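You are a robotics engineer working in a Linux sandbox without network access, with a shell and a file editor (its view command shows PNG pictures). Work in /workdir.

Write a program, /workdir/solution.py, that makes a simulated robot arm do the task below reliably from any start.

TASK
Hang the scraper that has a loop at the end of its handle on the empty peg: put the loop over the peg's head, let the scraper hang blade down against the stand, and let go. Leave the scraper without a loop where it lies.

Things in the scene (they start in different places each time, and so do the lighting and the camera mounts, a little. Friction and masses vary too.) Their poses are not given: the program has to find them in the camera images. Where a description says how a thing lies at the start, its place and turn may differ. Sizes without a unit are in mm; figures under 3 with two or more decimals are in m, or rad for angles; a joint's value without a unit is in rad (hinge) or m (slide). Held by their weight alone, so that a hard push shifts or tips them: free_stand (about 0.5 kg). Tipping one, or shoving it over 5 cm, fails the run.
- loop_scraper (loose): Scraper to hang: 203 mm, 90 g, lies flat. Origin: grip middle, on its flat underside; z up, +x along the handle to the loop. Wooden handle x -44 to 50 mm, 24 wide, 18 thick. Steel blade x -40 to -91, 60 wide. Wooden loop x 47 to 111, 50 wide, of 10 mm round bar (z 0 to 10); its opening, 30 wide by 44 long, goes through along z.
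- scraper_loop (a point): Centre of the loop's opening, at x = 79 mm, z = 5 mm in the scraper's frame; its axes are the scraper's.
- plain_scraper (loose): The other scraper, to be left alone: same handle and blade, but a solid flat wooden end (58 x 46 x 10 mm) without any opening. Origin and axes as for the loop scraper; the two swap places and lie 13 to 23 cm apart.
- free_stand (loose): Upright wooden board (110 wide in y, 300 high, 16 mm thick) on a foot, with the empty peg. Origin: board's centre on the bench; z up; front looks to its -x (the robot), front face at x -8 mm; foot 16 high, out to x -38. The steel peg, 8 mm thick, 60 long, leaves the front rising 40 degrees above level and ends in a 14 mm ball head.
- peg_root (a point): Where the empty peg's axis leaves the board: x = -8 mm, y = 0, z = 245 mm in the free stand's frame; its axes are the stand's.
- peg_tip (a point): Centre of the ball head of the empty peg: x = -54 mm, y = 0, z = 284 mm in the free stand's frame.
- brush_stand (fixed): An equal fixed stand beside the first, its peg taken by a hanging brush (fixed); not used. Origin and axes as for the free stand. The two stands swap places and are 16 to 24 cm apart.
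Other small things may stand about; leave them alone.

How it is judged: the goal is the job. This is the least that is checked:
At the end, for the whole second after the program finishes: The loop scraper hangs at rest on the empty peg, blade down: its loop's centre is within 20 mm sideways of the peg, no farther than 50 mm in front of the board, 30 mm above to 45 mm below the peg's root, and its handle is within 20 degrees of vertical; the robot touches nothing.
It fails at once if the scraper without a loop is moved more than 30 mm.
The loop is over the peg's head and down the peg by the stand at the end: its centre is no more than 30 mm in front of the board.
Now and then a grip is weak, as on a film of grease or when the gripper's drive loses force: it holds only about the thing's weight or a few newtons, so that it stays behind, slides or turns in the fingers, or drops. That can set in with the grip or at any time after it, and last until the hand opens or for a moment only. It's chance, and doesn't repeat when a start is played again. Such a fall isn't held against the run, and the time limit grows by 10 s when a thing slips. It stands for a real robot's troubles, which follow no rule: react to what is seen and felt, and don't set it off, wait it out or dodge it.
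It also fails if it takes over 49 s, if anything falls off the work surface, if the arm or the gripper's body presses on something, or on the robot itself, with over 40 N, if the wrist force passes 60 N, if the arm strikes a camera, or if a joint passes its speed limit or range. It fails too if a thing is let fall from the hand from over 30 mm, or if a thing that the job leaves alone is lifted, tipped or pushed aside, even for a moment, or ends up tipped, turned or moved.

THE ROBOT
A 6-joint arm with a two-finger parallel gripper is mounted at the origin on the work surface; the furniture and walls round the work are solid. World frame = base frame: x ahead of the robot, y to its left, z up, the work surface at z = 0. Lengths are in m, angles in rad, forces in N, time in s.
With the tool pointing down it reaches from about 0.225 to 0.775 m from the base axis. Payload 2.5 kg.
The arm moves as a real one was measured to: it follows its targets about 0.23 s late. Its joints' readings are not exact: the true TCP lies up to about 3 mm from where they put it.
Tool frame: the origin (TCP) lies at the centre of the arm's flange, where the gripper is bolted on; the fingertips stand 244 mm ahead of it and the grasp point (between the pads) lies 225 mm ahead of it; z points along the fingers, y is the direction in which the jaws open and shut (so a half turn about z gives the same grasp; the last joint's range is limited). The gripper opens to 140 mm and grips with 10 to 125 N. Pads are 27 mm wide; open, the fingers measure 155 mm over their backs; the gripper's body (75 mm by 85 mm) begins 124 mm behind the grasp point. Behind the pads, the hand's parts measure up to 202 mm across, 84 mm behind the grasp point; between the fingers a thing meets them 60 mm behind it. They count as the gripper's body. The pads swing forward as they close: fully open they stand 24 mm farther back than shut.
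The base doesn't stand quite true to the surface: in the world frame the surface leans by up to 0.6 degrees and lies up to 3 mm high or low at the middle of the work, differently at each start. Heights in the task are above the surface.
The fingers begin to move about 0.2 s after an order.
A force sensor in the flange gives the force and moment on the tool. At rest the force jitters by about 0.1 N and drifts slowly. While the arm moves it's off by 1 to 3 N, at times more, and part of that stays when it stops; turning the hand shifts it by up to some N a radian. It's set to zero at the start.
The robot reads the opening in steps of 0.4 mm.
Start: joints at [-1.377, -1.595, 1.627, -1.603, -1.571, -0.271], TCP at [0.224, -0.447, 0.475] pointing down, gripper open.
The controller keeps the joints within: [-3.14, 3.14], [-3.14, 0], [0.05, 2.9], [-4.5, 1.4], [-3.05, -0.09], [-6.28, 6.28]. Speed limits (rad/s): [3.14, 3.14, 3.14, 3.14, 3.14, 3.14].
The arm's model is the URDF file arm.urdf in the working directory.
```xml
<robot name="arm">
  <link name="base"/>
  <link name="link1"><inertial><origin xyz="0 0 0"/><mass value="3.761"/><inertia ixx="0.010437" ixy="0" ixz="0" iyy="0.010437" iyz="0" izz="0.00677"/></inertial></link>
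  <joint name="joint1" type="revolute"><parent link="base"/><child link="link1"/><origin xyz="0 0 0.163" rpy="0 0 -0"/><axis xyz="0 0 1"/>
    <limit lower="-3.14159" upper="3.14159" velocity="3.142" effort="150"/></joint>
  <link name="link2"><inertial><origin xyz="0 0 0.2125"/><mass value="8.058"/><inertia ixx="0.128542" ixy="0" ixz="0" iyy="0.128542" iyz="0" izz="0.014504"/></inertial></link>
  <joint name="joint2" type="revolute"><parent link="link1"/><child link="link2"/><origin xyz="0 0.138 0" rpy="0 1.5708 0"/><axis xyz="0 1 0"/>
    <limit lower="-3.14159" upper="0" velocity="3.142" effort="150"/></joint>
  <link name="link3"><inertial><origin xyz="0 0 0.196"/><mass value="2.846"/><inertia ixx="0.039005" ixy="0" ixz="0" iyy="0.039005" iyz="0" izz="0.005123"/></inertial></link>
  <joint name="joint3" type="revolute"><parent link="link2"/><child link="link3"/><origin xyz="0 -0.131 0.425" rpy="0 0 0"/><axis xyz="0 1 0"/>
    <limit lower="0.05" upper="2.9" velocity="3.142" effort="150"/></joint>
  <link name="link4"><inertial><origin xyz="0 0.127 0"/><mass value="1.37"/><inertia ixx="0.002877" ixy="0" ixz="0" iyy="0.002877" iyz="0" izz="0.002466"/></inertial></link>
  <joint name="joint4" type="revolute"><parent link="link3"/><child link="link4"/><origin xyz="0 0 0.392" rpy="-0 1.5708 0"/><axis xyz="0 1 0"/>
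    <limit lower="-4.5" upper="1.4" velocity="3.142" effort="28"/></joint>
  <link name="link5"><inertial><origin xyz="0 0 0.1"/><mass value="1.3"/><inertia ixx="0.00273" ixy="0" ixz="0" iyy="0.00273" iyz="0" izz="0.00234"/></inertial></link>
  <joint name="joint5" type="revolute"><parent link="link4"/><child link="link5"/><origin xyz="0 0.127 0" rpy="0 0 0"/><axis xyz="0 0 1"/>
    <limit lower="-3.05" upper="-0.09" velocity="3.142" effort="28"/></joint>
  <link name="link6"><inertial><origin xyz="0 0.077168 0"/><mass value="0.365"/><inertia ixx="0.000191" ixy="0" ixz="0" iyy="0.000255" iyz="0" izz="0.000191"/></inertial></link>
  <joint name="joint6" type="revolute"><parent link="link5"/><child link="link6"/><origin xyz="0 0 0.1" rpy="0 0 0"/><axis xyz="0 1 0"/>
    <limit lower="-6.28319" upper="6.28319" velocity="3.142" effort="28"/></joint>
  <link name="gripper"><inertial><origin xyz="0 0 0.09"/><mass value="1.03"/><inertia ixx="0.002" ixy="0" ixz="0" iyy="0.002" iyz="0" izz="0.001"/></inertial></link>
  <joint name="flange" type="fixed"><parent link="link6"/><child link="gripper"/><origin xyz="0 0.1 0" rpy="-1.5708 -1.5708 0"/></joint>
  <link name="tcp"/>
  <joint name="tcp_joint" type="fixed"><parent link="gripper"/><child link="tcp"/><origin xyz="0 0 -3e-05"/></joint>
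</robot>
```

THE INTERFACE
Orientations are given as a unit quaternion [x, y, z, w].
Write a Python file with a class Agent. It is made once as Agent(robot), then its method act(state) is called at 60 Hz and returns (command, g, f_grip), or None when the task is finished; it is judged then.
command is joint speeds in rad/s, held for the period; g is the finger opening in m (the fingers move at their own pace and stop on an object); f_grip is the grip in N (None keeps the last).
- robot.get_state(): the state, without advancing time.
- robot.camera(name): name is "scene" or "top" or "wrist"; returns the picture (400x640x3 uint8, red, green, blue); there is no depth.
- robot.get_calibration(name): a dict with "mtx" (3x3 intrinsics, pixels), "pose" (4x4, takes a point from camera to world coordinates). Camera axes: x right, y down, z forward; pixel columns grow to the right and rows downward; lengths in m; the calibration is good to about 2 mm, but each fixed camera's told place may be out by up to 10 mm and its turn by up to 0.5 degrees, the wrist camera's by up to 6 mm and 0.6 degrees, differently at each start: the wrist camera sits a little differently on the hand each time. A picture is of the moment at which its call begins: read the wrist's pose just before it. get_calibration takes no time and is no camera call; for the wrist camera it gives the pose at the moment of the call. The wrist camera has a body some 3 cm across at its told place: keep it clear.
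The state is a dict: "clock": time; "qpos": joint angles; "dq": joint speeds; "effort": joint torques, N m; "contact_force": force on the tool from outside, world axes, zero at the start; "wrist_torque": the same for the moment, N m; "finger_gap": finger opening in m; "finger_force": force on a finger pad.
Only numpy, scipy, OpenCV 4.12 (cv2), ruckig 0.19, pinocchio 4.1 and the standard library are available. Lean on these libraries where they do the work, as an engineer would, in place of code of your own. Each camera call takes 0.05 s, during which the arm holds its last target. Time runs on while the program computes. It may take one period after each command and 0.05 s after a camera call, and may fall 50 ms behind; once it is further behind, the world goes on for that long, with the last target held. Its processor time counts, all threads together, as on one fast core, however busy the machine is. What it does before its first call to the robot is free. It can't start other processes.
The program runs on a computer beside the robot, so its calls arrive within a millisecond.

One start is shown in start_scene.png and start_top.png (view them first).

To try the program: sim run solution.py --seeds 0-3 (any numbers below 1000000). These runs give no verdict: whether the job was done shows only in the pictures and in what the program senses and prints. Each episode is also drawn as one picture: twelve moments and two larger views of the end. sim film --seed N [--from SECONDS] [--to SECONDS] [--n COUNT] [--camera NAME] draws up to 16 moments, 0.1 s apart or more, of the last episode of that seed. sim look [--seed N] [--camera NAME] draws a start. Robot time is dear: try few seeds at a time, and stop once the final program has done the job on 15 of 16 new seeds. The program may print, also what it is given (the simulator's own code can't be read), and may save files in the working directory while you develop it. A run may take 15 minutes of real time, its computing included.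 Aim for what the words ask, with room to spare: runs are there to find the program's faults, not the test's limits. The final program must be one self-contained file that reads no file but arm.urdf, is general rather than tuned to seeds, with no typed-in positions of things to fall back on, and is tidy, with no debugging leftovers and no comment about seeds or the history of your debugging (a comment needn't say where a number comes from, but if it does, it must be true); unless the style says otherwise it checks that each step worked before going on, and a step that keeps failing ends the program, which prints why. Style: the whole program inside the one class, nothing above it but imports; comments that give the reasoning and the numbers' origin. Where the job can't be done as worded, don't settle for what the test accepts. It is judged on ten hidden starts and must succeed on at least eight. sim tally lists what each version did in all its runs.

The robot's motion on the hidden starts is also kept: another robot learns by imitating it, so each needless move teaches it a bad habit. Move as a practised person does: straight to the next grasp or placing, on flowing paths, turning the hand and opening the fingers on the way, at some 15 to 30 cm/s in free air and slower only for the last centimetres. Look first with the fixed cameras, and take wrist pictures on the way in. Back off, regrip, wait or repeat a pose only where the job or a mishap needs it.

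View /workdir/start_scene.png

View /workdir/start_top.png

```bash
cd /workdir; ls -la; sim --help; sim run --help; sim look --help; sim film --help; nproc; python3 -V
```

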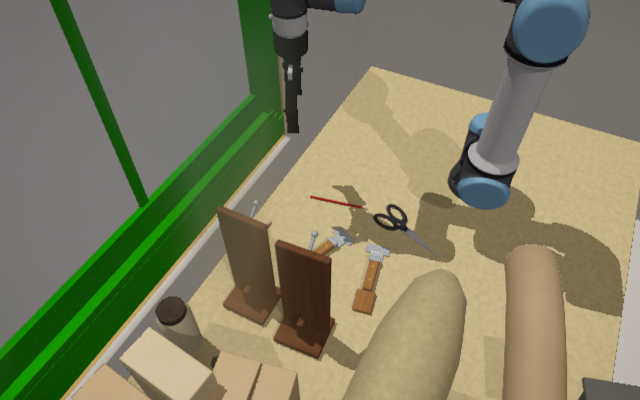

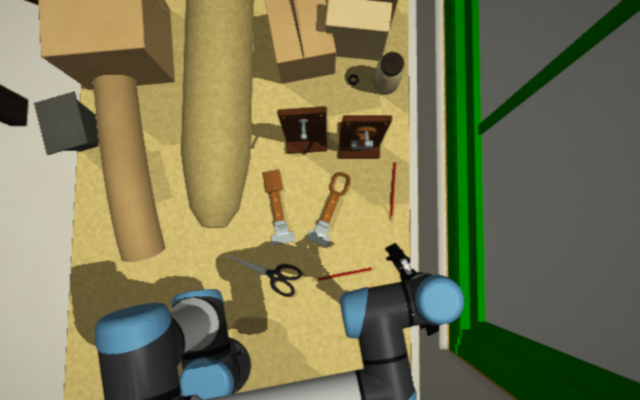

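```text
total 604
drwxr-xr-x  3 agent agent   4096 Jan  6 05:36 .
drwxr-xr-x 23 root  root    4096 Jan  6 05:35 ..
-rw-r--r--  1 agent agent   2853 Jan  1  1970 arm.urdf
drwxr-xr-x  2 agent agent   4096 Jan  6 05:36 pics
-rw-r--r--  1 agent agent 317299 Jan  1  1970 start_scene.png
-rw-r--r--  1 agent agent 281629 Jan  1  1970 start_top.png
usage: sim [-h] {run,look,film,tally} ...

positional arguments:
  {run,look,film,tally}

options:
  -h, --help            show this help message and exit
usage: sim run [-h] [--seeds SEEDS] [--film] program

positional arguments:
  program

options:
  -h, --help     show this help message and exit
  --seeds SEEDS
  --film
usage: sim look [-h] [--seed SEED] [--camera CAMERA]

options:
  -h, --help       show this help message and exit
  --seed SEED
  --camera CAMERA
usage: sim film [-h] [--seed SEED] [--from START] [--to STOP] [--n N]
                [--camera CAMERA]

options:
  -h, --help       show this help message and exit
  --seed SEED
  --from START
  --to STOP
  --n N
  --camera CAMERA
4
Python 3.13.15
```

```bash
cd /workdir; for s in 0 1 2 3 4 5; do sim look --seed $s --camera top; done; sim look --seed 0 --camera wrist; sim look --seed 0; ls pics; sim tally
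```

```text
picture: /workdir/pics/look_1.png
picture: /workdir/pics/look_2.png
picture: /workdir/pics/look_3.png
picture: /workdir/pics/look_4.png
picture: /workdir/pics/look_5.png
picture: /workdir/pics/look_6.png
picture: /workdir/pics/look_7.png
picture: /workdir/pics/look_8.png
look_1.png
look_2.png
look_3.png
look_4.png
look_5.png
look_6.png
look_7.png
look_8.png
no runs yet
```

```bash
cd /workdir; python3 -c "
import cv2,numpy as np
I=[cv2.imread(f'pics/look_{i}.png') for i in range(1,9)]
print([i.shape for i in I])
cv2.imwrite('m.png',np.vstack([np.hstack(I[i:i+2]) for i in (0,2,4,6)]))"
```

View /workdir/m.png

```text
[(400, 640, 3), (400, 640, 3), (400, 640, 3), (400, 640, 3), (400, 640, 3), (400, 640, 3), (400, 640, 3), (400, 640, 3)]
```

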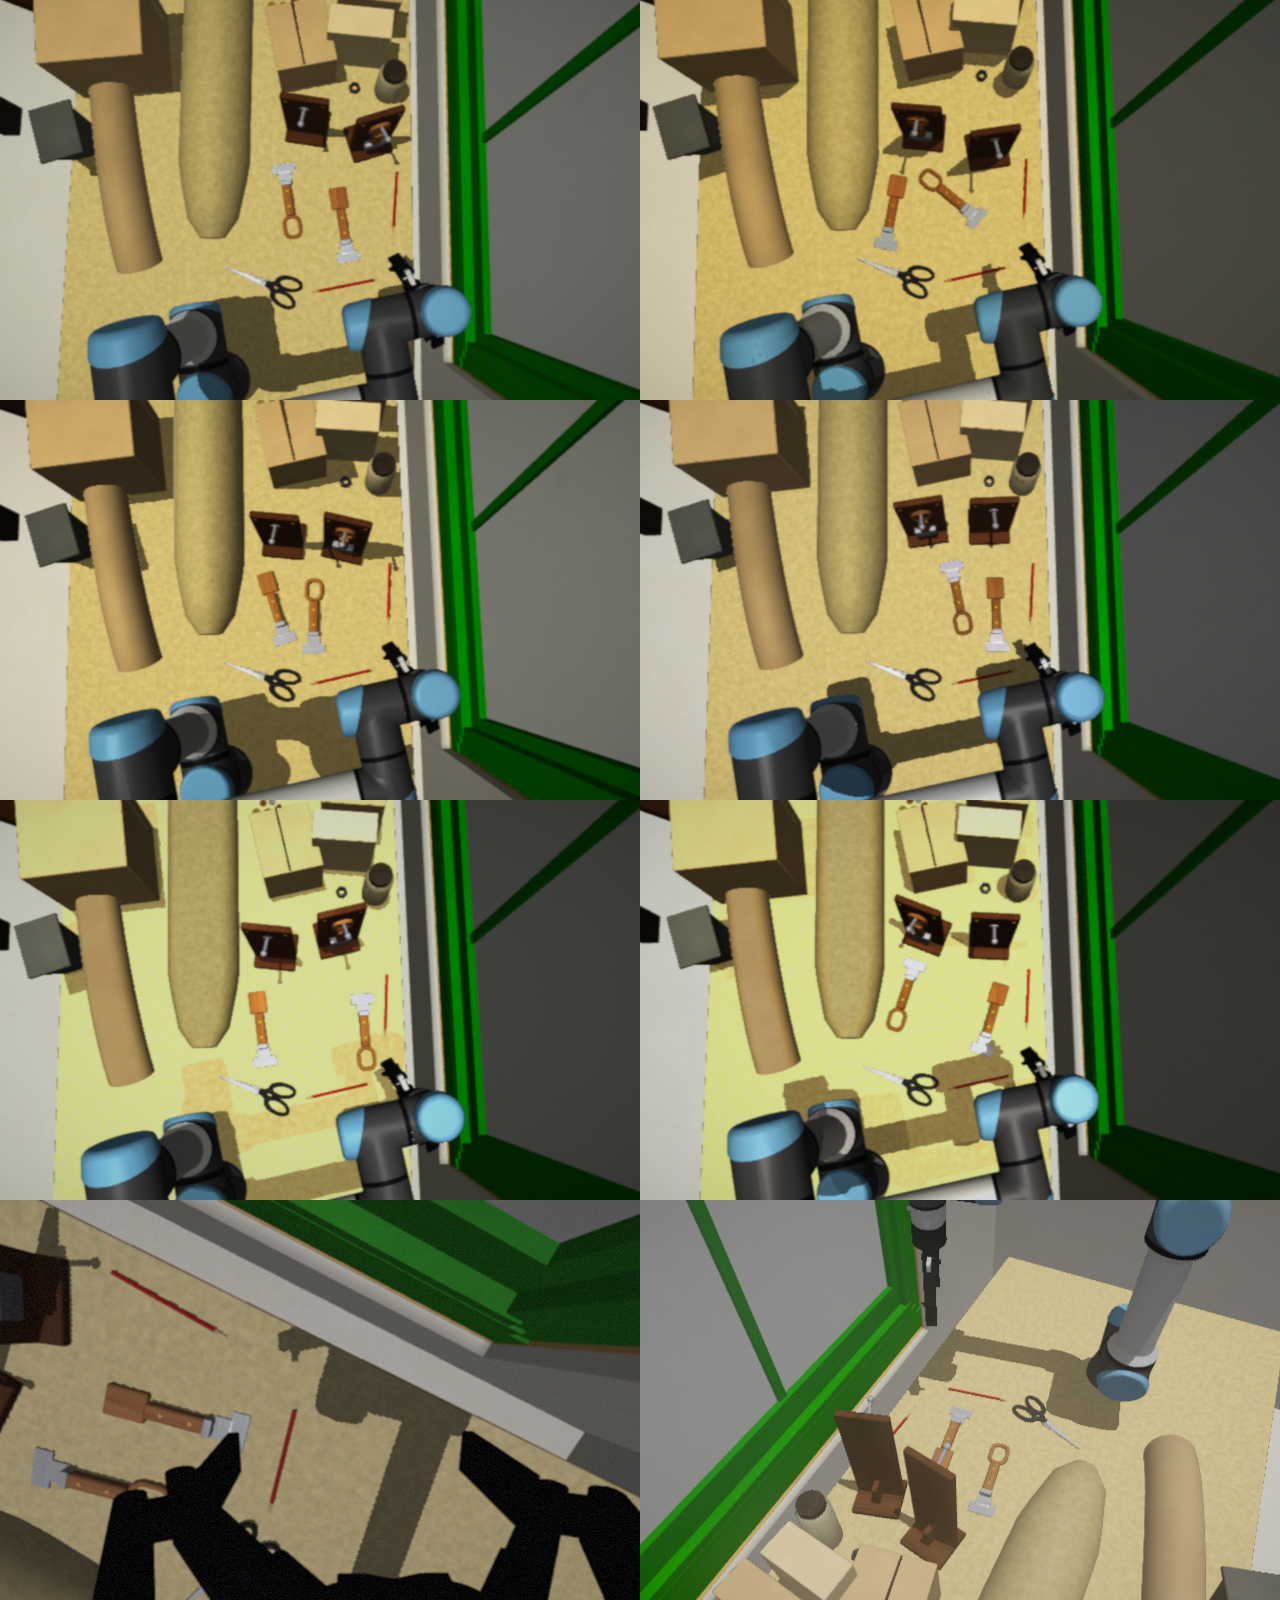

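```bash
cd /workdir; mkdir -p data; cat > grab.py <<'E'
import numpy as np, pickle, time, os
class Agent:
    def __init__(s, r): s.r=r
    def act(s, st):
        d={'st':st}
        for n in ('top','scene','wrist'):
            d[n]=(s.r.get_calibration(n), s.r.camera(n))
        np.set_printoptions(precision=4,suppress=True)
        for n in ('top','scene','wrist'): print(n,d[n][0])
        print(st)
        pickle.dump(d,open('data/g_%d.pkl'%int(abs(d['top'][0]['pose'][0,3])*1e6),'wb'))
        return None
E
sim run grab.py --seeds 0-5; ls -lt data
```

```text
seed 0: ran (1.45 s)
  peaks (forces smoothed over 0.04 s; joint_speed as a share of its limit): {'wrist_N': 0.03, 'joint_speed': 0.0}
  printed:
    top {'mtx': array([[563.1898,   0.    , 320.1567],
           [  0.    , 563.1898, 197.5837],
           [  0.    ,   0.    ,   1.    ]]), 'pose': array([[-0.0002, -0.9925,  0.1222,  0.2933],
           [-1.    ,  0.0007,  0.0039, -0.2571],
           [-0.0039, -0.1222, -0.9925,  1.4872],
           [ 0.    ,  0.    ,  0.    ,  1.    ]])}
    scene {'mtx': array([[497.7376,   0.    , 314.701 ],
           [  0.    , 497.7376, 204.8996],
           [  0.    ,   0.    ,   1.    ]]), 'pose': array([[-0.454 ,  0.6898, -0.564 ,  1.0491],
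           [ 0.891 ,  0.3494, -0.2899,  0.0463],
           [-0.0029, -0.6341, -0.7732,  1.0497],
           [ 0.    ,  0.    ,  0.    ,  1.    ]])}
    wrist {'mtx': array([[329.7964,   0.    , 320.1037],
           [  0.    , 329.7964, 202.276 ],
           [  0.    ,   0.    ,   1.    ]]), 'pose': array([[-0.8932, -0.4388, -0.0986,  0.2723],
           [-0.4497,  0.8715,  0.1955, -0.5046],
           [ 0.0001,  0.2189, -0.9757,  0.4554],
           [ 0.    ,  0.    ,  0.    ,  1.    ]])}
    {'clock': 0.0, 'qpos': array([-1.3773, -1.5945,  1.6272, -1.6035, -1.5708, -0.2714]), 'dq': array([ 0.0009, -0.0002, -0.001 , -0.0006, -0.0009,  0.0001]), 'effort': array([ -0.0863, -22.151 , -23.7176,  -2.6721,  -0.0009,   0.0097]), 'contact_force': array([0., 0., 0.]), 'wrist_torque': array([-0.    , -0.0005,  0.0003]), 'finger_force': 0.0, 'finger_gap': 0.140049}
seed 1: ran (1.45 s)
  peaks (forces smoothed over 0.04 s; joint_speed as a share of its limit): {'wrist_N': 0.02, 'joint_speed': 0.0}
  printed:
    top {'mtx': array([[563.1898,   0.    , 320.1567],
           [  0.    , 563.1898, 197.5837],
           [  0.    ,   0.    ,   1.    ]]), 'pose': array([[-0.0191, -0.9958,  0.0901,  0.3001],
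           [-0.9998,  0.0187, -0.0045, -0.2572],
           [ 0.0028, -0.0901, -0.9959,  1.4779],
           [ 0.    ,  0.    ,  0.    ,  1.    ]])}
    scene {'mtx': array([[497.7376,   0.    , 314.701 ],
           [  0.    , 497.7376, 204.8996],
           [  0.    ,   0.    ,   1.    ]]), 'pose': array([[-0.4803,  0.6877, -0.5444,  1.0754],
           [ 0.8771,  0.3808, -0.2928,  0.0723],
           [ 0.006 , -0.6181, -0.786 ,  1.0387],
           [ 0.    ,  0.    ,  0.    ,  1.    ]])}
    wrist {'mtx': array([[329.7964,   0.    , 320.1037],
           [  0.    , 329.7964, 202.276 ],
           [  0.    ,   0.    ,   1.    ]]), 'pose': array([[-0.8932, -0.4388, -0.0986,  0.2723],
           [-0.4497,  0.8715,  0.1955, -0.5046],
           [ 0.0001,  0.2189, -0.9757,  0.4554],
           [ 0.    ,  0.    ,  0.    ,  1.    ]])}
    {'clock': 0.0, 'qpos': array([-1.3773, -1.5945,  1.6272, -1.6035, -1.5708, -0.2713]), 'dq': array([-0.0001,  0.0003, -0.0011, -0.    ,  0.0014,  0.0011]), 'effort': array([  0.1976, -22.3748, -23.6937,  -2.6602,   0.0431,   0.0225]), 'contact_force': array([0., 0., 0.]), 'wrist_torque': array([0.0058, 0.0039, 0.0022]), 'finger_force': 0.0, 'finger_gap': 0.140049}
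seed 2: ran (1.45 s)
  peaks (forces smoothed over 0.04 s; joint_speed as a share of its limit): {'wrist_N': 0.02, 'joint_speed': 0.0}
  printed:
    top {'mtx': array([[563.1898,   0.    , 320.1567],
           [  0.    , 563.1898, 197.5837],
           [  0.    ,   0.    ,   1.    ]]), 'pose': array([[-0.0299, -0.992 ,  0.1226,  0.275 ],
           [-0.9995,  0.0314,  0.0106, -0.2779],
           [-0.0144, -0.1222, -0.9924,  1.5092],
           [ 0.    ,  0.    ,  0.    ,  1.    ]])}
    scene {'mtx': array([[497.7376,   0.    , 314.701 ],
           [  0.    , 497.7376, 204.8996],
           [  0.    ,   0.    ,   1.    ]]), 'pose': array([[-0.4898,  0.6839, -0.5407,  1.0411],
           [ 0.8717,  0.3953, -0.2897,  0.0478],
           [ 0.0156, -0.6132, -0.7897,  1.0527],
           [ 0.    ,  0.    ,  0.    ,  1.    ]])}
    wrist {'mtx': array([[329.7964,   0.    , 320.1037],
           [  0.    , 329.7964, 202.276 ],
           [  0.    ,   0.    ,   1.    ]]), 'pose': array([[-0.8932, -0.4388, -0.0986,  0.2723],
           [-0.4497,  0.8715,  0.1955, -0.5046],
           [ 0.0001,  0.2189, -0.9757,  0.4554],
           [ 0.    ,  0.    ,  0.    ,  1.    ]])}
    {'clock': 0.0, 'qpos': array([-1.3773, -1.5945,  1.6272, -1.6035, -1.5708, -0.2713]), 'dq': array([-0.0006, -0.0005,  0.0008,  0.0005,  0.0004, -0.0013]), 'effort': array([ -0.1509, -22.1614, -23.7211,  -2.6747,  -0.0029,  -0.0175]), 'contact_force': array([0., 0., 0.]), 'wrist_torque': array([-0.0001,  0.0008,  0.0006]), 'finger_force': 0.0, 'finger_gap': 0.140049}
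seed 3: ran (1.45 s)
  peaks (forces smoothed over 0.04 s; joint_speed as a share of its limit): {'wrist_N': 0.03, 'joint_speed': 0.0}
  printed:
    top {'mtx': array([[563.1898,   0.    , 320.1567],
           [  0.    , 563.1898, 197.5837],
           [  0.    ,   0.    ,   1.    ]]), 'pose': array([[-0.0123, -0.9932,  0.1155,  0.2776],
           [-0.9999,  0.0127,  0.0032, -0.2719],
           [-0.0047, -0.1155, -0.9933,  1.5003],
           [ 0.    ,  0.    ,  0.    ,  1.    ]])}
    scene {'mtx': array([[497.7376,   0.    , 314.701 ],
           [  0.    , 497.7376, 204.8996],
           [  0.    ,   0.    ,   1.    ]]), 'pose': array([[-0.4769,  0.6902, -0.5443,  1.0433],
           [ 0.8789,  0.3798, -0.2886,  0.0646],
           [ 0.0076, -0.616 , -0.7877,  1.0592],
           [ 0.    ,  0.    ,  0.    ,  1.    ]])}
    wrist {'mtx': array([[329.7964,   0.    , 320.1037],
           [  0.    , 329.7964, 202.276 ],
           [  0.    ,   0.    ,   1.    ]]), 'pose': array([[-0.8932, -0.4388, -0.0986,  0.2723],
           [-0.4497,  0.8715,  0.1955, -0.5046],
           [ 0.0001,  0.2189, -0.9757,  0.4554],
           [ 0.    ,  0.    ,  0.    ,  1.    ]])}
    {'clock': 0.0, 'qpos': array([-1.3773, -1.5945,  1.6272, -1.6035, -1.5707, -0.2713]), 'dq': array([-0.0006,  0.0008,  0.0003,  0.    , -0.0005, -0.0007]), 'effort': array([ -0.2429, -22.4348, -23.711 ,  -2.6369,  -0.0056,  -0.0036]), 'contact_force': array([0., 0., 0.]), 'wrist_torque': array([-0.0046,  0.0007,  0.0035]), 'finger_force': 0.0, 'finger_gap': 0.140049}
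seed 4: ran (1.45 s)
  peaks (forces smoothed over 0.04 s; joint_speed as a share of its limit): {'wrist_N': 0.03, 'joint_speed': 0.0}
  printed:
    top {'mtx': array([[563.1898,   0.    , 320.1567],
           [  0.    , 563.1898, 197.5837],
           [  0.    ,   0.    ,   1.    ]]), 'pose': array([[-0.0354, -0.9923,  0.1186,  0.2996],
           [-0.9994,  0.0344, -0.0103, -0.2578],
           [ 0.0062, -0.1189, -0.9929,  1.4755],
           [ 0.    ,  0.    ,  0.    ,  1.    ]])}
    scene {'mtx': array([[497.7376,   0.    , 314.701 ],
           [  0.    , 497.7376, 204.8996],
           [  0.    ,   0.    ,   1.    ]]), 'pose': array([[-0.5036,  0.6736, -0.541 ,  1.0661],
           [ 0.8639,  0.3974, -0.3094,  0.0791],
           [ 0.0066, -0.6232, -0.782 ,  1.0682],
           [ 0.    ,  0.    ,  0.    ,  1.    ]])}
    wrist {'mtx': array([[329.7964,   0.    , 320.1037],
           [  0.    , 329.7964, 202.276 ],
           [  0.    ,   0.    ,   1.    ]]), 'pose': array([[-0.8932, -0.4388, -0.0986,  0.2723],
           [-0.4497,  0.8715,  0.1955, -0.5046],
           [ 0.0001,  0.2189, -0.9757,  0.4554],
           [ 0.    ,  0.    ,  0.    ,  1.    ]])}
    {'clock': 0.0, 'qpos': array([-1.3773, -1.5945,  1.6272, -1.6035, -1.5708, -0.2713]), 'dq': array([-0.0002,  0.0003, -0.0004, -0.0007, -0.0006,  0.0003]), 'effort': array([  0.1693, -22.4861, -23.7085,  -2.6513,  -0.0069,  -0.0132]), 'contact_force': array([0., 0., 0.]), 'wrist_torque': array([ 0.0008, -0.0015,  0.0071]), 'finger_force': 0.0, 'finger_gap': 0.140049}
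seed 5: ran (1.45 s)
  peaks (forces smoothed over 0.04 s; joint_speed as a share of its limit): {'wrist_N': 0.03, 'joint_speed': 0.0}
  printed:
    top {'mtx': array([[563.1898,   0.    , 320.1567],
           [  0.    , 563.1898, 197.5837],
           [  0.    ,   0.    ,   1.    ]]), 'pose': array([[-0.0225, -0.9912,  0.1308,  0.2669],
           [-0.9997,  0.0232,  0.0041, -0.2738],
           [-0.0071, -0.1307, -0.9914,  1.502 ],
           [ 0.    ,  0.    ,  0.    ,  1.    ]])}
    scene {'mtx': array([[497.7376,   0.    , 314.701 ],
           [  0.    , 497.7376, 204.8996],
           [  0.    ,   0.    ,   1.    ]]), 'pose': array([[-0.4901,  0.6807, -0.5445,  1.0579],
           [ 0.8717,  0.3807, -0.3086,  0.0733],
           [-0.0028, -0.6259, -0.7799,  1.047 ],
           [ 0.    ,  0.    ,  0.    ,  1.    ]])}
    wrist {'mtx': array([[329.7964,   0.    , 320.1037],
           [  0.    , 329.7964, 202.276 ],
           [  0.    ,   0.    ,   1.    ]]), 'pose': array([[-0.8932, -0.4388, -0.0986,  0.2723],
           [-0.4497,  0.8715,  0.1955, -0.5046],
           [ 0.0001,  0.2189, -0.9757,  0.4554],
           [ 0.    ,  0.    ,  0.    ,  1.    ]])}
    {'clock': 0.0, 'qpos': array([-1.3773, -1.5945,  1.6272, -1.6035, -1.5708, -0.2713]), 'dq': array([ 0.0001,  0.0013, -0.0001, -0.0013,  0.0005, -0.0004]), 'effort': array([ -0.1491, -22.1388, -23.7553,  -2.6576,  -0.028 ,   0.0113]), 'contact_force': array([0., 0., 0.]), 'wrist_torque': array([-0.0068, -0.0024, -0.0006]), 'finger_force': 0.0, 'finger_gap': 0.140049}
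6 run
total 13512
-rw-r--r-- 1 agent agent 2305621 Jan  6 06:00 g_299569.pkl
-rw-r--r-- 1 agent agent 2305621 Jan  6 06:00 g_266872.pkl
-rw-r--r-- 1 agent agent 2305621 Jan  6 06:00 g_293335.pkl
-rw-r--r-- 1 agent agent 2305621 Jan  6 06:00 g_277556.pkl
-rw-r--r-- 1 agent agent 2305621 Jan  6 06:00 g_275028.pkl
-rw-r--r-- 1 agent agent 2305621 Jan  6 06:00 g_300138.pkl
```

```bash
cd /workdir/data; mv g_293335.pkl s0.pkl; mv g_300138.pkl s1.pkl; mv g_275028.pkl s2.pkl; mv g_277556.pkl s3.pkl; mv g_299569.pkl s4.pkl; mv g_266872.pkl s5.pkl; cd ..; cat > t.py <<'E'
import pickle,cv2,numpy as np,pinocchio as pin
np.set_printoptions(precision=4,suppress=True)
D=[pickle.load(open(f'data/s{i}.pkl','rb')) for i in range(6)]
m=pin.buildModelFromUrdf('arm.urdf');d=m.createData();pin.framesForwardKinematics(m,d,D[0]['st']['qpos'])
T=d.oMf[m.getFrameId('tcp')].homogeneous;print(T);print(np.linalg.inv(T)@D[0]['wrist'][0]['pose'])
I=[cv2.resize(x['top'][1][70:290,220:420,::-1],None,fx=3.3,fy=3.3,interpolation=cv2.INTER_CUBIC) for x in D]
cv2.imwrite('m.png',np.vstack([np.hstack(I[:3]),np.hstack(I[3:])]))
def bp(c,u,v,z):
    r=c['pose'][:3,:3]@np.linalg.solve(c['mtx'],[u,v,1]);o=c['pose'][:3,3];return o+r*(z-o[2])/r[2]
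c=D[0]['top'][0]
for n,u,v,z in [('loop',292,227,0),('blade',284,165,0),('plain',338,190,0),('standtop',306,97,.3),('standtop2',380,115,.3),('edge',412,200,0),('roll',250,200,.06),('rolltip',212,238,.06),('green',450,200,0.05),('box',305,75,.1)]: print(n,bp(c,u,v,z))
E
python3 t.py
```

View /workdir/m.png

```text
[[ 0.4483 -0.8939 -0.      0.2241]
 [-0.8939 -0.4483  0.     -0.447 ]
 [-0.0001 -0.     -1.      0.4751]
 [ 0.      0.      0.      1.    ]]
[[ 0.0016 -0.9758 -0.2188  0.0731]
 [ 1.      0.0015  0.0005 -0.0172]
 [-0.0002 -0.2188  0.9758  0.0196]
 [ 0.      0.      0.      1.    ]]
loop [ 0.3982 -0.1768  0.    ]
blade [ 0.5646 -0.1544  0.    ]
plain [ 0.4968 -0.2988  0.    ]
standtop [ 0.6597 -0.2218  0.3   ]
standtop2 [ 0.6194 -0.3819  0.3   ]
edge [ 0.4699 -0.4954  0.    ]
roll [ 0.463  -0.0724  0.06  ]
rolltip [0.3662 0.0225 0.06  ]
green [ 0.4639 -0.5849  0.05  ]
box [ 0.7792 -0.2131  0.1   ]
```

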